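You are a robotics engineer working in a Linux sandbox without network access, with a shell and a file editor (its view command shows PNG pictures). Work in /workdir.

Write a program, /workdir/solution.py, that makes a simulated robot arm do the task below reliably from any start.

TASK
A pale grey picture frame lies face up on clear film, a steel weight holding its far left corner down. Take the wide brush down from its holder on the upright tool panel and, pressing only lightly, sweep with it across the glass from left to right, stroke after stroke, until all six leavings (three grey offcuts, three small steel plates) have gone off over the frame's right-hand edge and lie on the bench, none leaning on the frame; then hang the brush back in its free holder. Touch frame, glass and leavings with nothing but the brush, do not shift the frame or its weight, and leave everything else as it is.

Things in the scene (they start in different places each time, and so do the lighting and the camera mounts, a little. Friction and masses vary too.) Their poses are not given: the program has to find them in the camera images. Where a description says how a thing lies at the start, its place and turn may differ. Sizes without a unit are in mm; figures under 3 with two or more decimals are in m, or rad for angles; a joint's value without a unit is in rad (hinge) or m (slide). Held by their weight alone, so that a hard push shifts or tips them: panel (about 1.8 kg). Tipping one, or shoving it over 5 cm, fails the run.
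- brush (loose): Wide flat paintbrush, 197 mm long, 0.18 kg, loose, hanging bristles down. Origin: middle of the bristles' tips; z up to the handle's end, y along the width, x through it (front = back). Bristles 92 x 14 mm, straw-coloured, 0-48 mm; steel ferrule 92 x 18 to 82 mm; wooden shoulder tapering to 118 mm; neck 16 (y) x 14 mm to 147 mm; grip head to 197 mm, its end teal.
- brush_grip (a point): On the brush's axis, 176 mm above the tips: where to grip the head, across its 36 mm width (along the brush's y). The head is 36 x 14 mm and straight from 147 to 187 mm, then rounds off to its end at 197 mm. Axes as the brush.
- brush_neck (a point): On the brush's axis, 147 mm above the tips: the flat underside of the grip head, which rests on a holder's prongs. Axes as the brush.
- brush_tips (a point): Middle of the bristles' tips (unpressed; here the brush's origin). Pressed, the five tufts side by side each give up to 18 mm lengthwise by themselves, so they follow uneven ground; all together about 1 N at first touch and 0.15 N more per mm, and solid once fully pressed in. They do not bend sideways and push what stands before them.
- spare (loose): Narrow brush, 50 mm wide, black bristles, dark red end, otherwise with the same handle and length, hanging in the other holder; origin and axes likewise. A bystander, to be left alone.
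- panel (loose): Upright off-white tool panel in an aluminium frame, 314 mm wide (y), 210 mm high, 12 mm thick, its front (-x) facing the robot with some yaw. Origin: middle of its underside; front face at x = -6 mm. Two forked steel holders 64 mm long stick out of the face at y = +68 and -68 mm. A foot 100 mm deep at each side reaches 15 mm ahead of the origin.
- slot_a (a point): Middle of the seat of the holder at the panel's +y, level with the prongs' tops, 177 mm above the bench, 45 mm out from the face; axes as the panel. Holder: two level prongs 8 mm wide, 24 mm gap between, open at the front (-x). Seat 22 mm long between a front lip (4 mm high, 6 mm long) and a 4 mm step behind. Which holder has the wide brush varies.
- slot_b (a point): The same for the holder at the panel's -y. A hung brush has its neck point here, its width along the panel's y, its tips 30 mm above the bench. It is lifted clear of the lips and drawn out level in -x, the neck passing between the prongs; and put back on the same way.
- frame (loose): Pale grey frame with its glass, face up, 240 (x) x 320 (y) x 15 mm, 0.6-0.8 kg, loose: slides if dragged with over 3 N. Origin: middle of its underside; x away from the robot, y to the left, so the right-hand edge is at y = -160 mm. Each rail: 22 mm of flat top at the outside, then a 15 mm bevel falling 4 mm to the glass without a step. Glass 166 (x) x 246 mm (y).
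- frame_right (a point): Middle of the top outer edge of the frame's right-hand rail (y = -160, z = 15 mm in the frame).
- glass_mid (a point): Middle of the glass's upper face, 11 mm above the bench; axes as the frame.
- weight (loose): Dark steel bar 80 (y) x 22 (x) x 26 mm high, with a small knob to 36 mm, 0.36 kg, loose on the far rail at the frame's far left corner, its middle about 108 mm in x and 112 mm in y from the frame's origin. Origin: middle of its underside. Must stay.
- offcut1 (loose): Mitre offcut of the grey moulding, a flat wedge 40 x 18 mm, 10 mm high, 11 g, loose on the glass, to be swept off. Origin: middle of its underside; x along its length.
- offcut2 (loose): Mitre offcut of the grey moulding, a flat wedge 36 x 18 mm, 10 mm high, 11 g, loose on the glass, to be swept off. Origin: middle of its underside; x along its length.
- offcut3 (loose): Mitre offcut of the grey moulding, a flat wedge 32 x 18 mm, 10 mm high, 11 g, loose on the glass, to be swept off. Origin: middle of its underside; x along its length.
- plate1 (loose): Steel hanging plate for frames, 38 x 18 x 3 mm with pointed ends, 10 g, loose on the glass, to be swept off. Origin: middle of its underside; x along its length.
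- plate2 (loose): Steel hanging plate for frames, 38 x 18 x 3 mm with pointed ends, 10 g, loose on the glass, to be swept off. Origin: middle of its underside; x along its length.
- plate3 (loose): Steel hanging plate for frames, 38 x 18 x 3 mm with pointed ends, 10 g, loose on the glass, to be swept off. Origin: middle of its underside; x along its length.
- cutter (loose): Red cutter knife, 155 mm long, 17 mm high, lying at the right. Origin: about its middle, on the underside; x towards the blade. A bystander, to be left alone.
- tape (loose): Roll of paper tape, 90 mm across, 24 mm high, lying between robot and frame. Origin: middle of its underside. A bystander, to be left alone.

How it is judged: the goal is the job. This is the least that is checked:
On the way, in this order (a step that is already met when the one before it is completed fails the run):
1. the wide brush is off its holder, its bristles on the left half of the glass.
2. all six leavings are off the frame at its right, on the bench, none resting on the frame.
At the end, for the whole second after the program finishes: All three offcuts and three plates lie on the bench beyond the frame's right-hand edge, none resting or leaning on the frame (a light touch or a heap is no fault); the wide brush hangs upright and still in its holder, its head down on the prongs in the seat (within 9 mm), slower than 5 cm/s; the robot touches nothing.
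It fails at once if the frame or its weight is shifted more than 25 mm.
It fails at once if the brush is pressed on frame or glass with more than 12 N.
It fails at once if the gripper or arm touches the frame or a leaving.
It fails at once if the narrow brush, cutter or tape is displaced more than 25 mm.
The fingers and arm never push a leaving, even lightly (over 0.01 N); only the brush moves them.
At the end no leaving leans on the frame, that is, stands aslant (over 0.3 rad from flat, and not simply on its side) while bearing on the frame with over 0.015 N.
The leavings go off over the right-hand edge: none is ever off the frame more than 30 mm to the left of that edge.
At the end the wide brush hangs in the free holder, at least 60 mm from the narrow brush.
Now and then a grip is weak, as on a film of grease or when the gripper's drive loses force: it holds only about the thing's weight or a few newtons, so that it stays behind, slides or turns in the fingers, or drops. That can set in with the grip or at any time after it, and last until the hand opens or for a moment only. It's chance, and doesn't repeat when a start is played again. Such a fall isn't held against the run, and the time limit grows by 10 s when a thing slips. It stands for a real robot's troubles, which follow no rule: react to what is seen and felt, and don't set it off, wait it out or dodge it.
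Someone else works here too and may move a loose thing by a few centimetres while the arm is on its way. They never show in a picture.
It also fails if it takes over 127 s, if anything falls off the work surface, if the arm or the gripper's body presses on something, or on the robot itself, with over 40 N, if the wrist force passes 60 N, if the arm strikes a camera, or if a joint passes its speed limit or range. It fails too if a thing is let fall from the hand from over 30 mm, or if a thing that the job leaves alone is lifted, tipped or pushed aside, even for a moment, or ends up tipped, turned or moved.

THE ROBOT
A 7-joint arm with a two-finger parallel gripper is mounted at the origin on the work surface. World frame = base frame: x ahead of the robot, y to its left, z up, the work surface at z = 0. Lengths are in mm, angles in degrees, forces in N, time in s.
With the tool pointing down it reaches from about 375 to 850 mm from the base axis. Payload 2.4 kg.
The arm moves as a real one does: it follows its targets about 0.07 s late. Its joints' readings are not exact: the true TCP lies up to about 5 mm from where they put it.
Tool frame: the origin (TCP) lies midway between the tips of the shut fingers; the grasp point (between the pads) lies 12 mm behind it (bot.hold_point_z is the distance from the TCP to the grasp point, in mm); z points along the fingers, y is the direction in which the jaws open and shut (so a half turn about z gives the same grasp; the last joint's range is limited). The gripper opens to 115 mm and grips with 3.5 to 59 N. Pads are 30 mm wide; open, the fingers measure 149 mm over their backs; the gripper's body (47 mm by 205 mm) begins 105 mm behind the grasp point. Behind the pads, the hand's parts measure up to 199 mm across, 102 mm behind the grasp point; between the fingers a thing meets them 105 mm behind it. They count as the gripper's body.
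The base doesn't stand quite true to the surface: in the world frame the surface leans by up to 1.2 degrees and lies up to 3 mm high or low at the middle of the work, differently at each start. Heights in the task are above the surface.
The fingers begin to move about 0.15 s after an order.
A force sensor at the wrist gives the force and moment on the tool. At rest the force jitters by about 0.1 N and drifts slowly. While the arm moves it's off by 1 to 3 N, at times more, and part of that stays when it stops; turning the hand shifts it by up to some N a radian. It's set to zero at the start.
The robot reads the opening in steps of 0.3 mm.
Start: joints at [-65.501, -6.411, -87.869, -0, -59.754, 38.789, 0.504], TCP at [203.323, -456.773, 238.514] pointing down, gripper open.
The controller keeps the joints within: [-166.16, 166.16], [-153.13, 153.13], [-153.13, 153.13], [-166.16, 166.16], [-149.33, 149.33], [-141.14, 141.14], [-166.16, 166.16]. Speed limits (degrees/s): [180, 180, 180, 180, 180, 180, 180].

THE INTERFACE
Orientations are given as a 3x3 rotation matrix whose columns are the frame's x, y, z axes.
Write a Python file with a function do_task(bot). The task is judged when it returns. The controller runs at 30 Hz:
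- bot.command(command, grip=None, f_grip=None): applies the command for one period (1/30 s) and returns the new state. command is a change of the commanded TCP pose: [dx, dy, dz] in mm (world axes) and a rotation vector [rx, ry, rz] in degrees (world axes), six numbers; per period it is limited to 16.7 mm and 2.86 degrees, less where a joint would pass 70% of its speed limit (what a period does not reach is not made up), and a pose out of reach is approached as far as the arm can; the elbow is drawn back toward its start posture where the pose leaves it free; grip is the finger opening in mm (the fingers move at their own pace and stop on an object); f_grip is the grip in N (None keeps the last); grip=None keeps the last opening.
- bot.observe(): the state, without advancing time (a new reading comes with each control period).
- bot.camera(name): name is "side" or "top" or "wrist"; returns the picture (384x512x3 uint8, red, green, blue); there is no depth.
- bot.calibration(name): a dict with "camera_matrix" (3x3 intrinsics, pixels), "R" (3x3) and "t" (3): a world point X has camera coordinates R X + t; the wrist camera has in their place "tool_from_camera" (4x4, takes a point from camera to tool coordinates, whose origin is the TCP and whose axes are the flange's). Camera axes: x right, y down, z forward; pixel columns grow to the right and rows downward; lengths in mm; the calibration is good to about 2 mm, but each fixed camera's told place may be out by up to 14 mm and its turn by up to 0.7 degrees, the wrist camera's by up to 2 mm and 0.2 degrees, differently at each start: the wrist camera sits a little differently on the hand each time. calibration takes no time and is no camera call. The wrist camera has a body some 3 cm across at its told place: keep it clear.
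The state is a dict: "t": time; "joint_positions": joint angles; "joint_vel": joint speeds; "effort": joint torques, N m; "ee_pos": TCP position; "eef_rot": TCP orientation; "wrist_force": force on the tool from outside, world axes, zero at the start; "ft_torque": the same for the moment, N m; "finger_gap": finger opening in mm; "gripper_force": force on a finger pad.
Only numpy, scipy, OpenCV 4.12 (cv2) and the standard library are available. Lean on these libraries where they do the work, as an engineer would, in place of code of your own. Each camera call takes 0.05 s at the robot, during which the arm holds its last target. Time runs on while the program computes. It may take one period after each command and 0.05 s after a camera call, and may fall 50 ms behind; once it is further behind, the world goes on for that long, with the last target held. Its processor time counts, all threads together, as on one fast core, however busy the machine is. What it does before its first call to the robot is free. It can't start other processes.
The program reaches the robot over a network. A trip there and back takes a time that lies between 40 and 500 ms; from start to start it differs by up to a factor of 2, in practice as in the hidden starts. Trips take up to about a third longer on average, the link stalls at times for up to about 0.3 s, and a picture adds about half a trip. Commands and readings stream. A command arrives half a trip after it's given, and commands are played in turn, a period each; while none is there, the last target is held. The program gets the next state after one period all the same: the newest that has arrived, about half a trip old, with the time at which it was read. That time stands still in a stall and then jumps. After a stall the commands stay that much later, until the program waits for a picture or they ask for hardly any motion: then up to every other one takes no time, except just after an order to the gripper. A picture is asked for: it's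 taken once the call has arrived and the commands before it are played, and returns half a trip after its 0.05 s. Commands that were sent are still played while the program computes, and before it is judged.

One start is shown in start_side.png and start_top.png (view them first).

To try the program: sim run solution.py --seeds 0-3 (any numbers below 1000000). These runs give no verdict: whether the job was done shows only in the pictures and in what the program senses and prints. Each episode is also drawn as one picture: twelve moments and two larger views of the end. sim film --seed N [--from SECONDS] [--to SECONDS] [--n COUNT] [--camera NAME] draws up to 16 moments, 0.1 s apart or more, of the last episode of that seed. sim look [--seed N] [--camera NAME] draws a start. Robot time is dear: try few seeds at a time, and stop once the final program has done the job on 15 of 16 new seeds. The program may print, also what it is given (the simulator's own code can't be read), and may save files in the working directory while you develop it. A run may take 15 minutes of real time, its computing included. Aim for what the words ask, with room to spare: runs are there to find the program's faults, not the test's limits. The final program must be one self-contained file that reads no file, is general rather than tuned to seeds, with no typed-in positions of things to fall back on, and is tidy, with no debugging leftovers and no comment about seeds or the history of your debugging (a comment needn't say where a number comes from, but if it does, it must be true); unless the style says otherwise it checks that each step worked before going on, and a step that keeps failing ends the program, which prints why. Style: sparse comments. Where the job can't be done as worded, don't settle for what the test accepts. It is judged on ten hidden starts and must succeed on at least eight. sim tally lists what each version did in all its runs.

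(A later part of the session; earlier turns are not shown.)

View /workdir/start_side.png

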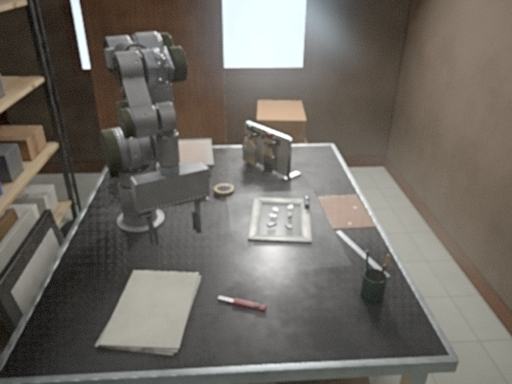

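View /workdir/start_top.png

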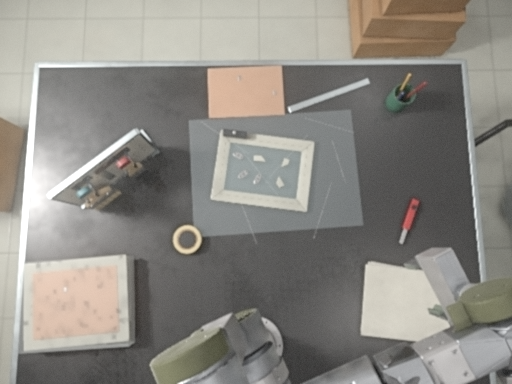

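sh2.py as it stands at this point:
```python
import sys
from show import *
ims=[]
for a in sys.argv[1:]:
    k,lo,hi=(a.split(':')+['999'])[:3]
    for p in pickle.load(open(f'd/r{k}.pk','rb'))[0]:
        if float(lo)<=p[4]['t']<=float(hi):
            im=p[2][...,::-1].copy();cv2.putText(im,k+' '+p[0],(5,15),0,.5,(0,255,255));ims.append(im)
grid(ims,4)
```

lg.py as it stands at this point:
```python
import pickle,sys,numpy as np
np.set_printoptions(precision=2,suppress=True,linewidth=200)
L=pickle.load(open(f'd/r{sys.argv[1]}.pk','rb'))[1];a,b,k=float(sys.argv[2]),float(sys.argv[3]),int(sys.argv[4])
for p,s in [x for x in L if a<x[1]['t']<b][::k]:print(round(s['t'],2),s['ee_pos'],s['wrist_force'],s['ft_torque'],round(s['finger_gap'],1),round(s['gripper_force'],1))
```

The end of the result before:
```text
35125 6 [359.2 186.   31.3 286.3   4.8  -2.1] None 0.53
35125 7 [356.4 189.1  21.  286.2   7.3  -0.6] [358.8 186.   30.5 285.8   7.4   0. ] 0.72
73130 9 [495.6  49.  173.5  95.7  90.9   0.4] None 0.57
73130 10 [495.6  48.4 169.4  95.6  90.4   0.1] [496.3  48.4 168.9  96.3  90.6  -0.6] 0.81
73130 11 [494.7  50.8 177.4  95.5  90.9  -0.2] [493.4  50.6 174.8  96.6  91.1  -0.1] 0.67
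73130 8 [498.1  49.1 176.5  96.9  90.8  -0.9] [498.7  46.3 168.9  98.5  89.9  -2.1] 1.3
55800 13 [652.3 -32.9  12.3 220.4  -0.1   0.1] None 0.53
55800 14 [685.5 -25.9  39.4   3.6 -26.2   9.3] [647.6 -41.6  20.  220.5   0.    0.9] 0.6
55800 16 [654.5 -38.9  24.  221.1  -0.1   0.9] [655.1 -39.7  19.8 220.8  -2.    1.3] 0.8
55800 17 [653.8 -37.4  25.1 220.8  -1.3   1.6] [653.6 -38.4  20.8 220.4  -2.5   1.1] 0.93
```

```bash
cd /workdir; cat solution.py rec.py > dev.py; echo "DROPS={35125:12.6,73130:23.3,55800:15.9}" >> dev.py; sim run dev.py --seeds 7,8,10 | grep -v "hover"; python3 sh2.py 35125:17:36 73130:28:40 55800:17:40
```

View /workdir/m.png

```text
seed 7: ran (20.01 s, 1.02 s of it while the program computed)
  peaks (forces smoothed over 0.04 s; joint_speed as a share of its limit): {'wrist_N': 6.5, 'joint_speed': 0.46}
  printed:
    3.9 panel [477.75 334.49   6.46] ypr [36.54  0.    0.  ]
    5.5 hung [-55.14 -70.68  31.15]
    8 s: weak grip, closing again
    10.0 gripped [ -0.76   0.39 159.99  -0.64] 35.73 55.0
    11.8 hold [ -0.77   0.39 160.06  -0.64] 55.0
    13.7 hold None 0.0
    13.7 out [ 0.82  0.12 -0.  ] ypr [-0.08  0.   -0.  ] [-54.57 -69.34  30.76]
    14 s: the brush has moved in the fingers
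    15 s: the brush has dropped out of the fingers
    18.0 fallen [411.28 208.77  -5.79 164.77  23.32  -3.49]
    stopped: the brush has fallen too near the panel to be picked up
    END 18.5583
    saved 35125
seed 8: ran (98.83 s, 3.12 s of it while the program computed)
  peaks (forces smoothed over 0.04 s; joint_speed as a share of its limit): {'wrist_N': 8.05, 'joint_speed': 0.62}
  printed:
    3.9 panel [611.53 338.54  -2.09] ypr [23.  0. -0.]
    5.5 hung [-59.82  65.59  28.6 ]
    7.7 gripped [ -0.09   0.36 160.     0.35] 35.73 55.0
    9.1 hold [ -0.09   0.37 160.16   0.36] 55.0
    10.8 hold [ -0.09   0.36 160.01   0.11] 55.0
    10.8 out [-0.98  0.16 -0.  ] ypr [0.06 0.   0.  ] [-56.91  66.8   28.5 ]
    15.1 hold [ -0.09   0.36 160.4    0.39] 55.0
    15.1 frame [551.95 -89.56   1.24] ypr [5.86 0.47 0.17] 0.96
    15.1 leavings [array([ 41., -52.]), array([-44., -81.]), array([-38.,  53.]), array([27.,  5.]), array([24., 73.]), array([-32.,  -8.])] -188
    17.6 hold [ -0.09   0.17 158.87  -0.24] 55.0
    21.4 feel -3.91
    24.0 hold None 0.0
    24 s: the brush has moved in the fingers
    25 s: the brush has dropped out of the fingers
    29.3 fallen [496.57  51.89 174.48  97.35  91.62  -0.  ]
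    32.4 close [499.49  56.56 173.29  94.21  89.95   1.03]
    32.4 tool -4.5
    37.5 picked [ -0.28   0.23 158.65   0.26]
    41.5 hold [ -0.38   0.37 158.87   0.53] 55.0
    41.5 frame [551.35 -89.38   1.24] ypr [5.82 0.47 0.17] 0.96
    41.5 leavings [array([ 41., -52.]), array([-44., -81.]), array([-38.,  54.]), array([24., 73.]), array([27.,  5.]), array([-32.,  -8.])] -188
    44.1 hold [ -0.37   0.14 157.35  -0.01] 55.0
    47.6 feel -0.16
    50.3 hold [ -0.28   0.2  158.26  -0.02] 55.0
    53.6 feel -1.57
    60.9 hold [ -0.22   0.21 158.16   0.22] 55.0
    63.9 feel -1.0
    71.2 hold [ -0.28   0.15 158.45  -0.25] 55.0
    74.3 feel -1.36
    81.8 hold [ -0.61   0.32 159.51   0.21] 55.0
    81.8 frame [549.44 -88.     1.26] ypr [5.89 0.47 0.17] 0.96
    81.8 leavings [] -188
    86.0 hold [ -0.45   0.32 160.3    0.21] 55.0
    86.0 back [ 0.46 -0.07 -0.  ] ypr [0.04 0.   0.  ]
    87.5 hold [ -0.29   0.28 159.     0.37] 55.0
    87.5 in [-0.96 -0.27 -0.  ] ypr [-0.09  0.   -0.  ]
    89.3 hold [ -0.55   0.32 159.61   0.29] 55.0
    93.0 hung [-56.04  66.84  29.21]
    done: the frame is clear and the brush hangs in its holder
    END 93.0083
    saved 73130
seed 10: ran (60.78 s, 2.64 s of it while the program computed)
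  peaks (forces smoothed over 0.04 s; joint_speed as a share of its limit): {'wrist_N': 14.6, 'joint_speed': 0.5}
  printed:
    4.2 panel [522.5  424.06   7.54] ypr [28.7  0.   0. ]
    5.8 hung [-53.01 -68.59  30.09]
    8.1 gripped [ -0.3    1.5  160.     0.64] 35.73 55.0
    9.7 hold [ -0.36   1.28 162.06   1.11] 55.0
    11.7 hold [ -0.29   1.52 160.77   1.01] 55.0
    11.7 out [ 1.18  0.26 -0.  ] ypr [ 0.08  0.   -0.  ] [-53.5  -68.3   29.73]
    15.5 hold [ -0.54   1.57 161.63   1.14] 55.0
    15.5 frame [579.83 -76.88   0.16] ypr [-8.67  0.64  0.54] 0.96
    15.5 leavings [array([-20., -67.]), array([-38.,  12.]), array([ 37., -62.]), array([-39.,  76.]), array([31., 81.]), array([30., 19.])] -188
    17 s: the brush has dropped out of the fingers
    21.8 fallen [674.9  -95.81  18.35 177.87   1.21   0.19]
    24.3 close [672.43 -98.18  24.68 179.34  -2.31   0.26]
    24.3 tool -4.5
    33.2 picked [  4.46   1.24 179.71  10.44]
    37.5 hold [  4.53   1.09 178.62  12.04] 55.0
    37.5 back [-0.68 -0.8   0.  ] ypr [-0.22  0.    0.  ]
    39.3 hold [  4.46   1.23 179.28  12.03] 55.0
    39.3 in [ 0.11  0.23 -0.  ] ypr [0.02 0.   0.  ]
    41.2 hold [  4.48   1.29 177.1   12.35] 55.0
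    45.0 hung None
    49 s: the brush has not stayed in its holder
    51.7 fallen [512.56 337.68 170.98  24.97  90.2   -0.25]
    54.0 close [513.35 339.95 172.3   29.04  90.69  -0.16]
    54.0 tool -4.5
    59.1 picked None
    stopped: the brush does not hang properly in the fingers
    END 59.3417
    saved 55800
seed 7 drawn, picture: /workdir/pics/film_19_7.png
seed 8 drawn, picture: /workdir/pics/film_19_8.png
seed 10 drawn, picture: /workdir/pics/film_19_10.png
3 run
```

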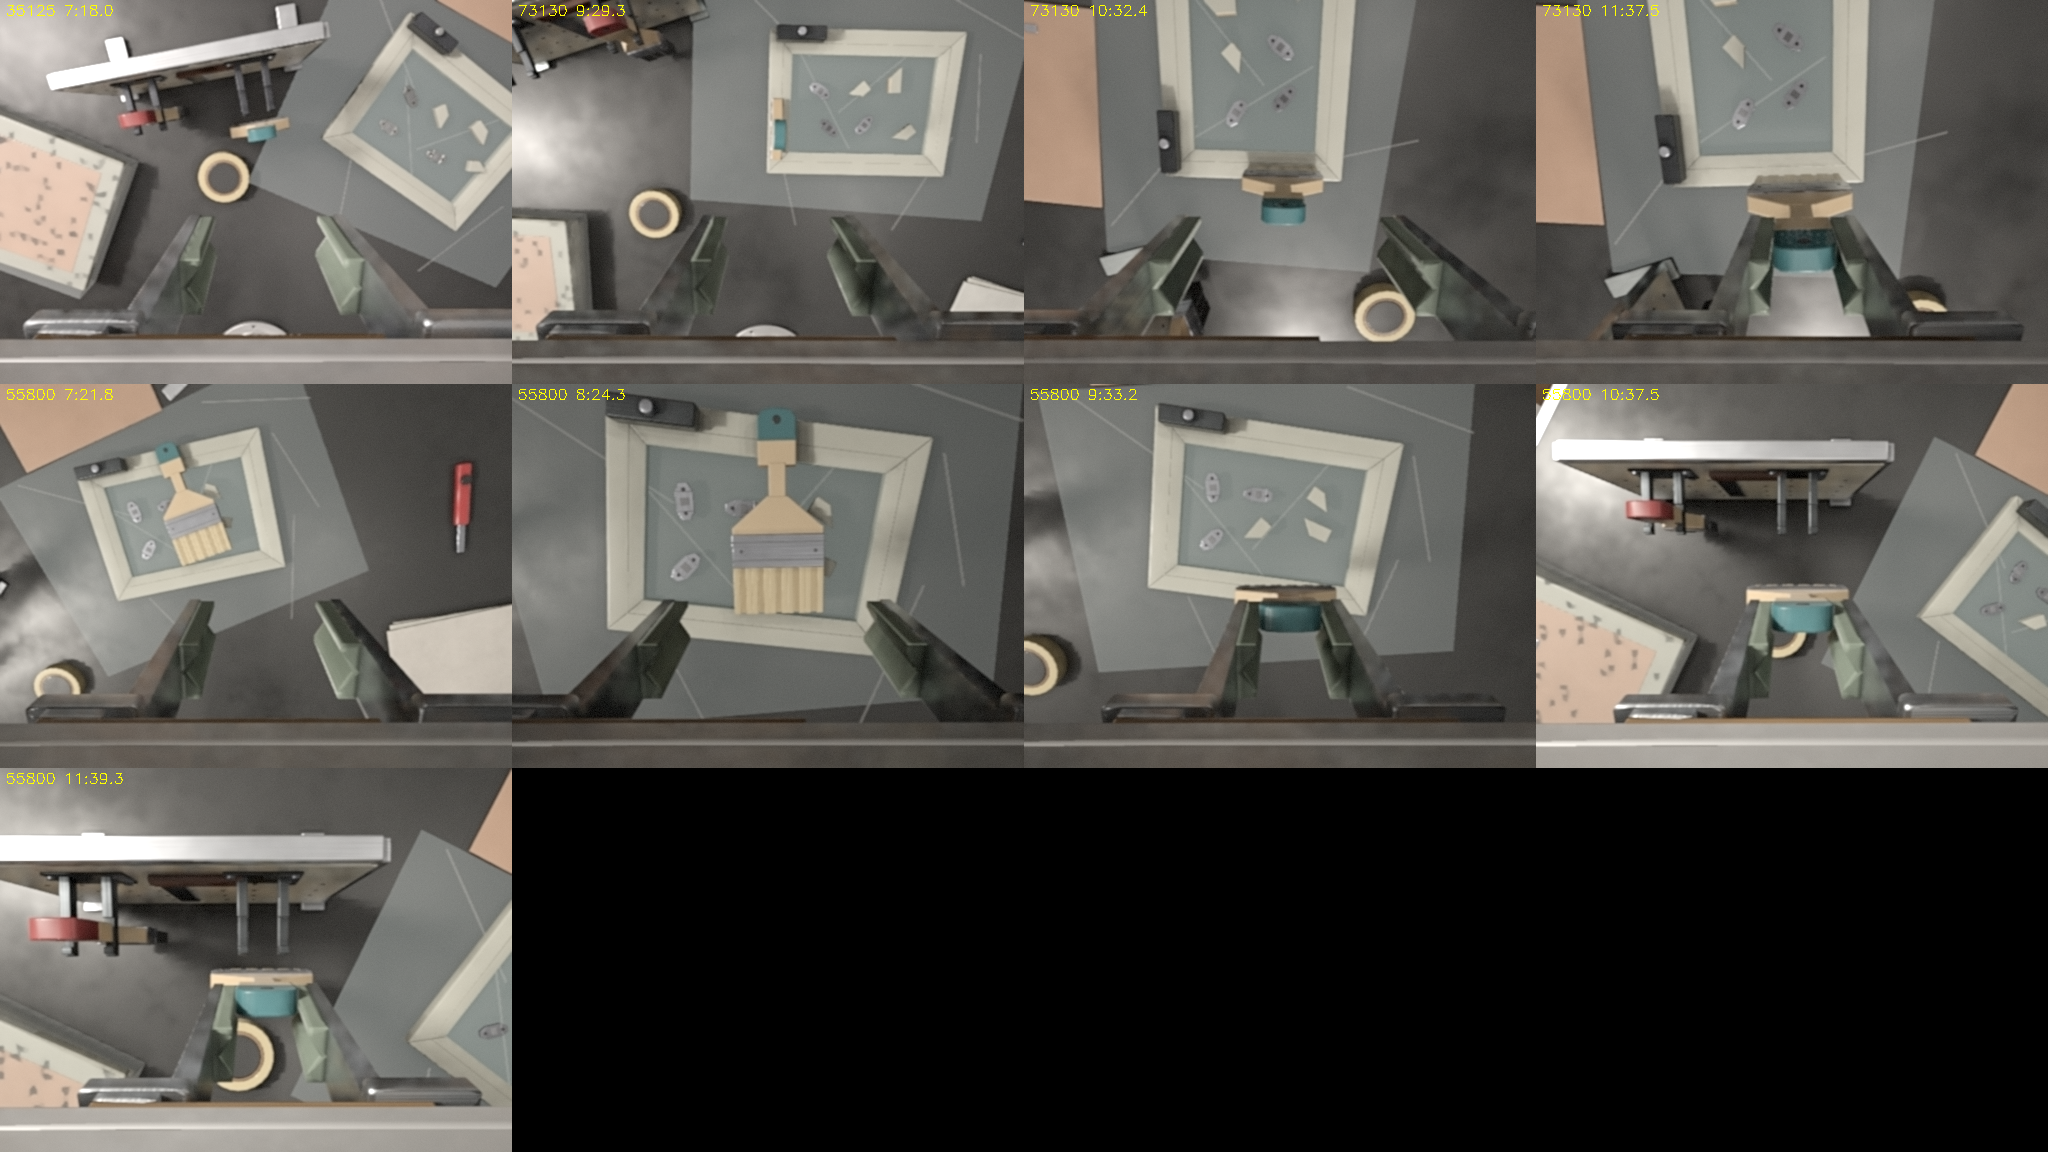

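```bash
cd /workdir; python3 sh2.py 55800:41:60; python3 lg.py 55800 40 44 5; echo; python3 lg.py 73130 19 21.5 2;  python3 lg.py 73130 45.5 47.7 2
```

View /workdir/m.png

```text
40.02 [475.46 318.48 231.37] [ 2.73 -2.85 -1.7 ] [-0.04  0.33 -0.09] 35.7 55.0
40.19 [477.05 319.04 229.06] [ 2.69 -2.96 -2.32] [-0.06  0.35 -0.08] 35.7 55.0
40.35 [480.85 321.17 230.02] [ 2.39 -2.87 -2.03] [-0.09  0.37 -0.09] 35.7 55.0
40.46 [483.75 322.24 228.49] [ 1.21 -4.1  -1.94] [-0.3   0.71 -0.09] 35.7 55.0
40.7 [497.66 329.21 227.64] [ 0.82 -4.33 -2.19] [-0.54  0.94 -0.08] 35.7 55.0
41.54 [506.75 335.57 228.46] [-0.46 -5.44 -2.31] [-0.76  1.17 -0.07] 35.7 55.0
41.72 [506.93 335.88 228.61] [-0.26 -5.07 -2.33] [-0.65  1.15 -0.05] 35.7 55.0
41.87 [507.14 336.   228.6 ] [-0.92 -5.6  -2.67] [-0.81  1.35 -0.05] 35.7 55.0
41.98 [508.85 337.16 228.76] [ 0.09 -5.6  -1.17] [-0.69  1.11 -0.06] 35.7 55.0
42.22 [509.39 337.68 222.84] [ 1.91 -3.46 -1.99] [-0.21  0.58 -0.09] 35.7 55.0
42.37 [509.08 337.46 219.82] [ 2.64 -2.97 -2.21] [-0.08  0.37 -0.09] 35.7 55.0
42.54 [508.6  337.13 218.99] [ 2.59 -3.04 -1.99] [-0.08  0.39 -0.11] 35.7 55.0
42.69 [508.52 337.06 218.9 ] [ 2.54 -3.11 -2.23] [-0.09  0.38 -0.1 ] 35.7 19.6
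42.88 [508.86 337.31 219.24] [ 2.66 -2.85 -0.53] [-0.01  0.28 -0.09] 38.5 0.0
42.98 [509.03 337.23 219.53] [ 2.54 -2.87 -0.22] [-0.01  0.29 -0.08] 49.3 0.0
43.17 [509.04 336.91 219.52] [ 2.56 -2.9  -0.33] [-0.03  0.27 -0.09] 65.4 0.0
43.38 [508.31 336.34 218.8 ] [ 2.66 -3.04 -0.34] [-0.04  0.27 -0.09] 65.9 0.0
43.55 [504.51 333.79 218.95] [ 2.33 -2.96 -2.06] [-0.06  0.32 -0.1 ] 65.9 0.0
43.67 [505.62 334.42 234.75] [ 2.48 -3.46 -1.31] [-0.02  0.28 -0.1 ] 65.9 0.0
43.85 [508.66 336.39 264.86] [ 2.82 -3.03  0.63] [-0.01  0.26 -0.09] 65.9 0.0

19.02 [ 568.52 -232.28  186.89] [ 9.08  9.67 -1.9 ] [ 0.04  0.01 -0.05] 35.7 55.0
19.07 [ 568.69 -232.3   187.07] [ 9.03  9.74 -1.51] [ 0.03 -0.01 -0.05] 35.7 55.0
19.14 [ 568.85 -232.35  187.18] [ 9.2   9.63 -1.61] [ 0.02 -0.03 -0.06] 35.7 55.0
19.21 [ 568.67 -232.21  186.95] [ 8.96  9.84 -1.8 ] [ 0.04  0.   -0.06] 35.7 55.0
19.3 [ 568.8  -232.26  187.09] [ 9.22  9.71 -1.58] [ 0.02 -0.02 -0.06] 35.7 55.0
19.36 [ 568.87 -232.27  187.04] [ 9.41  9.75 -1.55] [ 0.01 -0.02 -0.05] 35.7 55.0
19.43 [ 568.57 -232.13  186.39] [ 8.96  9.8  -1.58] [ 0.02 -0.01 -0.07] 35.7 55.0
19.5 [ 568.57 -232.14  186.07] [ 9.17  9.78 -1.84] [ 0.02 -0.02 -0.05] 35.7 55.0
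19.57 [ 568.61 -232.16  185.99] [ 8.89  9.84 -1.87] [ 0.04  0.02 -0.05] 35.7 55.0
19.62 [ 568.93 -232.29  185.79] [ 8.91 10.15 -1.42] [ 0.03 -0.02 -0.05] 35.7 55.0
19.68 [ 568.98 -232.31  184.9 ] [ 9.16 10.07 -1.14] [ 0.01 -0.03 -0.05] 35.7 55.0
19.74 [ 568.42 -232.07  183.6 ] [ 8.93  9.97 -1.66] [ 0.02  0.   -0.05] 35.7 55.0
19.83 [ 568.15 -231.96  181.88] [ 8.96  9.87 -1.86] [ 0.04  0.   -0.06] 35.7 55.0
19.9 [ 568.42 -232.09  181.28] [ 9.01  9.79 -1.45] [ 0.03 -0.01 -0.06] 35.7 55.0
19.96 [ 568.67 -232.18  180.59] [ 9.18  9.71 -1.59] [ 0.02 -0.02 -0.05] 35.7 55.0
20.02 [ 568.53 -232.13  179.48] [ 9.26  9.77 -1.67] [ 0.03 -0.01 -0.05] 35.7 55.0
20.09 [ 568.39 -232.07  178.36] [ 9.05  9.95 -1.5 ] [ 0.02 -0.   -0.06] 35.7 55.0
20.17 [ 568.43 -232.08  177.21] [ 9.04  9.78 -1.88] [ 0.03 -0.01 -0.05] 35.7 55.0
20.23 [ 568.46 -232.11  176.37] [ 9.3   9.89 -1.9 ] [ 0.02 -0.02 -0.08] 35.7 55.0
20.28 [ 568.48 -232.1   175.51] [ 9.15  9.72 -1.57] [ 0.03 -0.01 -0.07] 35.7 55.0
20.36 [ 568.46 -232.1   174.38] [ 9.28  9.49 -1.73] [ 0.03 -0.01 -0.05] 35.7 55.0
20.4 [ 568.46 -232.09  173.76] [ 9.13  9.37 -1.66] [ 0.01 -0.02 -0.05] 35.7 55.0
20.43 [ 568.47 -232.11  173.26] [ 8.94  9.86 -1.75] [ 0.03 -0.   -0.07] 35.7 55.0
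20.52 [ 568.47 -232.1   171.9 ] [ 8.91  9.71 -1.04] [ 0.03  0.01 -0.05] 35.7 55.0
20.52 [ 568.47 -232.1   171.9 ] [ 8.91  9.71 -1.04] [ 0.03  0.01 -0.05] 35.7 55.0
20.52 [ 568.47 -232.1   171.9 ] [ 8.91  9.71 -1.04] [ 0.03  0.01 -0.05] 35.7 55.0
20.75 [ 568.5  -232.15  168.76] [ 8.89  9.81 -0.45] [ 0.03  0.06 -0.06] 35.7 55.0
20.82 [ 568.49 -232.11  168.12] [ 9.15  9.69 -0.57] [ 0.01 -0.01 -0.05] 35.7 55.0
20.88 [ 568.51 -232.15  168.28] [ 8.94  9.8  -0.14] [ 0.05  0.06 -0.05] 35.7 55.0
20.94 [ 568.54 -232.18  168.34] [8.9  9.91 0.17] [ 0.06  0.1  -0.05] 35.7 55.0
21.0 [ 568.68 -232.2   167.68] [8.71 9.63 0.15] [ 0.07  0.09 -0.05] 35.7 55.0
21.08 [ 568.69 -232.2   166.  ] [8.89 9.94 0.1 ] [ 0.05  0.03 -0.07] 35.7 55.0
21.14 [ 568.68 -232.18  164.95] [9.2  9.64 0.2 ] [ 0.04  0.01 -0.06] 35.7 55.0
21.23 [ 568.68 -232.2   163.64] [9.17 9.64 0.62] [ 0.05  0.02 -0.06] 35.7 55.0
21.29 [ 568.67 -232.2   162.79] [9.19 9.57 0.64] [ 0.04 -0.01 -0.05] 35.7 55.0
21.36 [ 568.66 -232.14  162.27] [9.42 9.72 0.01] [ 0.   -0.12 -0.07] 35.7 55.0
21.43 [ 568.69 -232.24  162.76] [8.89 9.77 0.78] [ 0.05  0.04 -0.05] 35.7 55.0
21.48 [ 568.68 -232.21  162.79] [9.06 9.65 0.61] [ 0.03  0.02 -0.06] 35.7 55.0
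45.51 [ 568.09 -231.98  186.14] [ 9.25  9.42 -1.45] [ 0.01 -0.02 -0.06] 35.7 55.0
45.62 [ 567.72 -231.72  185.09] [ 9.11  9.74 -1.9 ] [ 0.03  0.01 -0.06] 35.7 55.0
45.71 [ 567.79 -231.73  184.83] [ 9.26  9.59 -1.84] [ 0.01 -0.02 -0.06] 35.7 55.0
45.74 [ 567.75 -231.71  184.73] [ 9.32  9.67 -1.73] [ 0.01 -0.   -0.05] 35.7 55.0
45.81 [ 567.7  -231.68  184.55] [ 9.09  9.74 -1.65] [ 0.   -0.03 -0.07] 35.7 55.0
45.91 [ 567.71 -231.69  184.46] [ 9.3   9.62 -1.66] [ 0.01 -0.03 -0.06] 35.7 55.0
45.95 [ 567.69 -231.67  184.43] [ 9.27  9.49 -1.7 ] [ 0.03 -0.03 -0.06] 35.7 55.0
46.02 [ 567.68 -231.66  184.4 ] [ 9.24  9.55 -1.76] [ 0.03 -0.01 -0.06] 35.7 55.0
46.11 [ 567.69 -231.68  184.38] [ 9.28  9.54 -1.79] [ 0.01 -0.02 -0.06] 35.7 55.0
46.17 [ 567.79 -231.71  184.36] [ 9.36  9.45 -1.84] [ 0.01 -0.02 -0.06] 35.7 55.0
46.2 [ 567.86 -231.76  184.36] [ 9.42  9.51 -1.79] [ 0.02 -0.03 -0.05] 35.7 55.0
46.29 [ 568.27 -231.94  184.15] [ 9.5   9.44 -1.52] [ 0.04 -0.05 -0.05] 35.7 55.0
46.36 [ 568.07 -232.02  183.14] [ 9.47  9.43 -1.51] [ 0.01 -0.03 -0.05] 35.7 55.0
46.42 [ 567.49 -231.81  181.83] [ 9.4   9.46 -1.89] [ 0.01  0.   -0.06] 35.7 55.0
46.5 [ 567.08 -231.59  180.18] [ 9.3   9.81 -1.92] [ 0.03  0.01 -0.07] 35.7 55.0
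46.58 [ 567.27 -231.72  179.1 ] [ 9.33  9.7  -1.5 ] [-0.   -0.05 -0.06] 35.7 55.0
46.62 [ 567.32 -231.71  178.59] [ 9.13  9.76 -1.78] [ 0.02 -0.01 -0.05] 35.7 55.0
46.69 [ 567.5  -231.79  178.06] [ 9.53  9.86 -1.52] [ 0.03 -0.01 -0.07] 35.7 55.0
46.77 [ 567.7  -231.88  177.01] [ 9.52  9.63 -1.56] [ 0.01 -0.01 -0.06] 35.7 55.0
46.84 [ 567.48 -231.76  175.69] [ 9.13  9.7  -2.  ] [ 0.03 -0.01 -0.06] 35.7 55.0
46.9 [ 567.43 -231.75  174.74] [ 9.17  9.75 -1.24] [ 0.03 -0.01 -0.06] 35.7 55.0
46.97 [ 567.45 -231.79  173.96] [ 8.96  9.93 -0.63] [ 0.05  0.08 -0.06] 35.7 55.0
47.03 [ 567.54 -231.82  173.11] [ 9.16  9.82 -0.52] [ 0.05  0.09 -0.06] 35.7 55.0
47.11 [ 567.59 -231.83  171.96] [ 9.1   9.8  -0.13] [ 0.05  0.08 -0.07] 35.7 55.0
47.11 [ 567.59 -231.83  171.96] [ 9.1   9.8  -0.13] [ 0.05  0.08 -0.07] 35.7 55.0
47.11 [ 567.59 -231.83  171.96] [ 9.1   9.8  -0.13] [ 0.05  0.08 -0.07] 35.7 55.0
47.11 [ 567.59 -231.83  171.96] [ 9.1   9.8  -0.13] [ 0.05  0.08 -0.07] 35.7 55.0
47.38 [ 567.58 -231.8   167.96] [ 9.25  9.78 -0.09] [ 0.05  0.04 -0.05] 35.7 55.0
47.42 [ 567.59 -231.8   167.74] [ 9.25  9.64 -0.04] [ 0.04  0.03 -0.05] 35.7 55.0
47.44 [ 567.58 -231.81  167.78] [ 9.27  9.59 -0.  ] [ 0.05  0.05 -0.05] 35.7 55.0
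47.51 [ 567.6  -231.85  168.02] [8.94 9.66 0.46] [ 0.06  0.13 -0.04] 35.7 55.0
47.62 [ 567.58 -231.81  167.78] [9.19 9.76 0.06] [ 0.04  0.05 -0.06] 35.7 55.0
47.68 [ 567.59 -231.84  167.96] [9.18 9.73 0.15] [ 0.07  0.11 -0.06] 35.7 55.0
```

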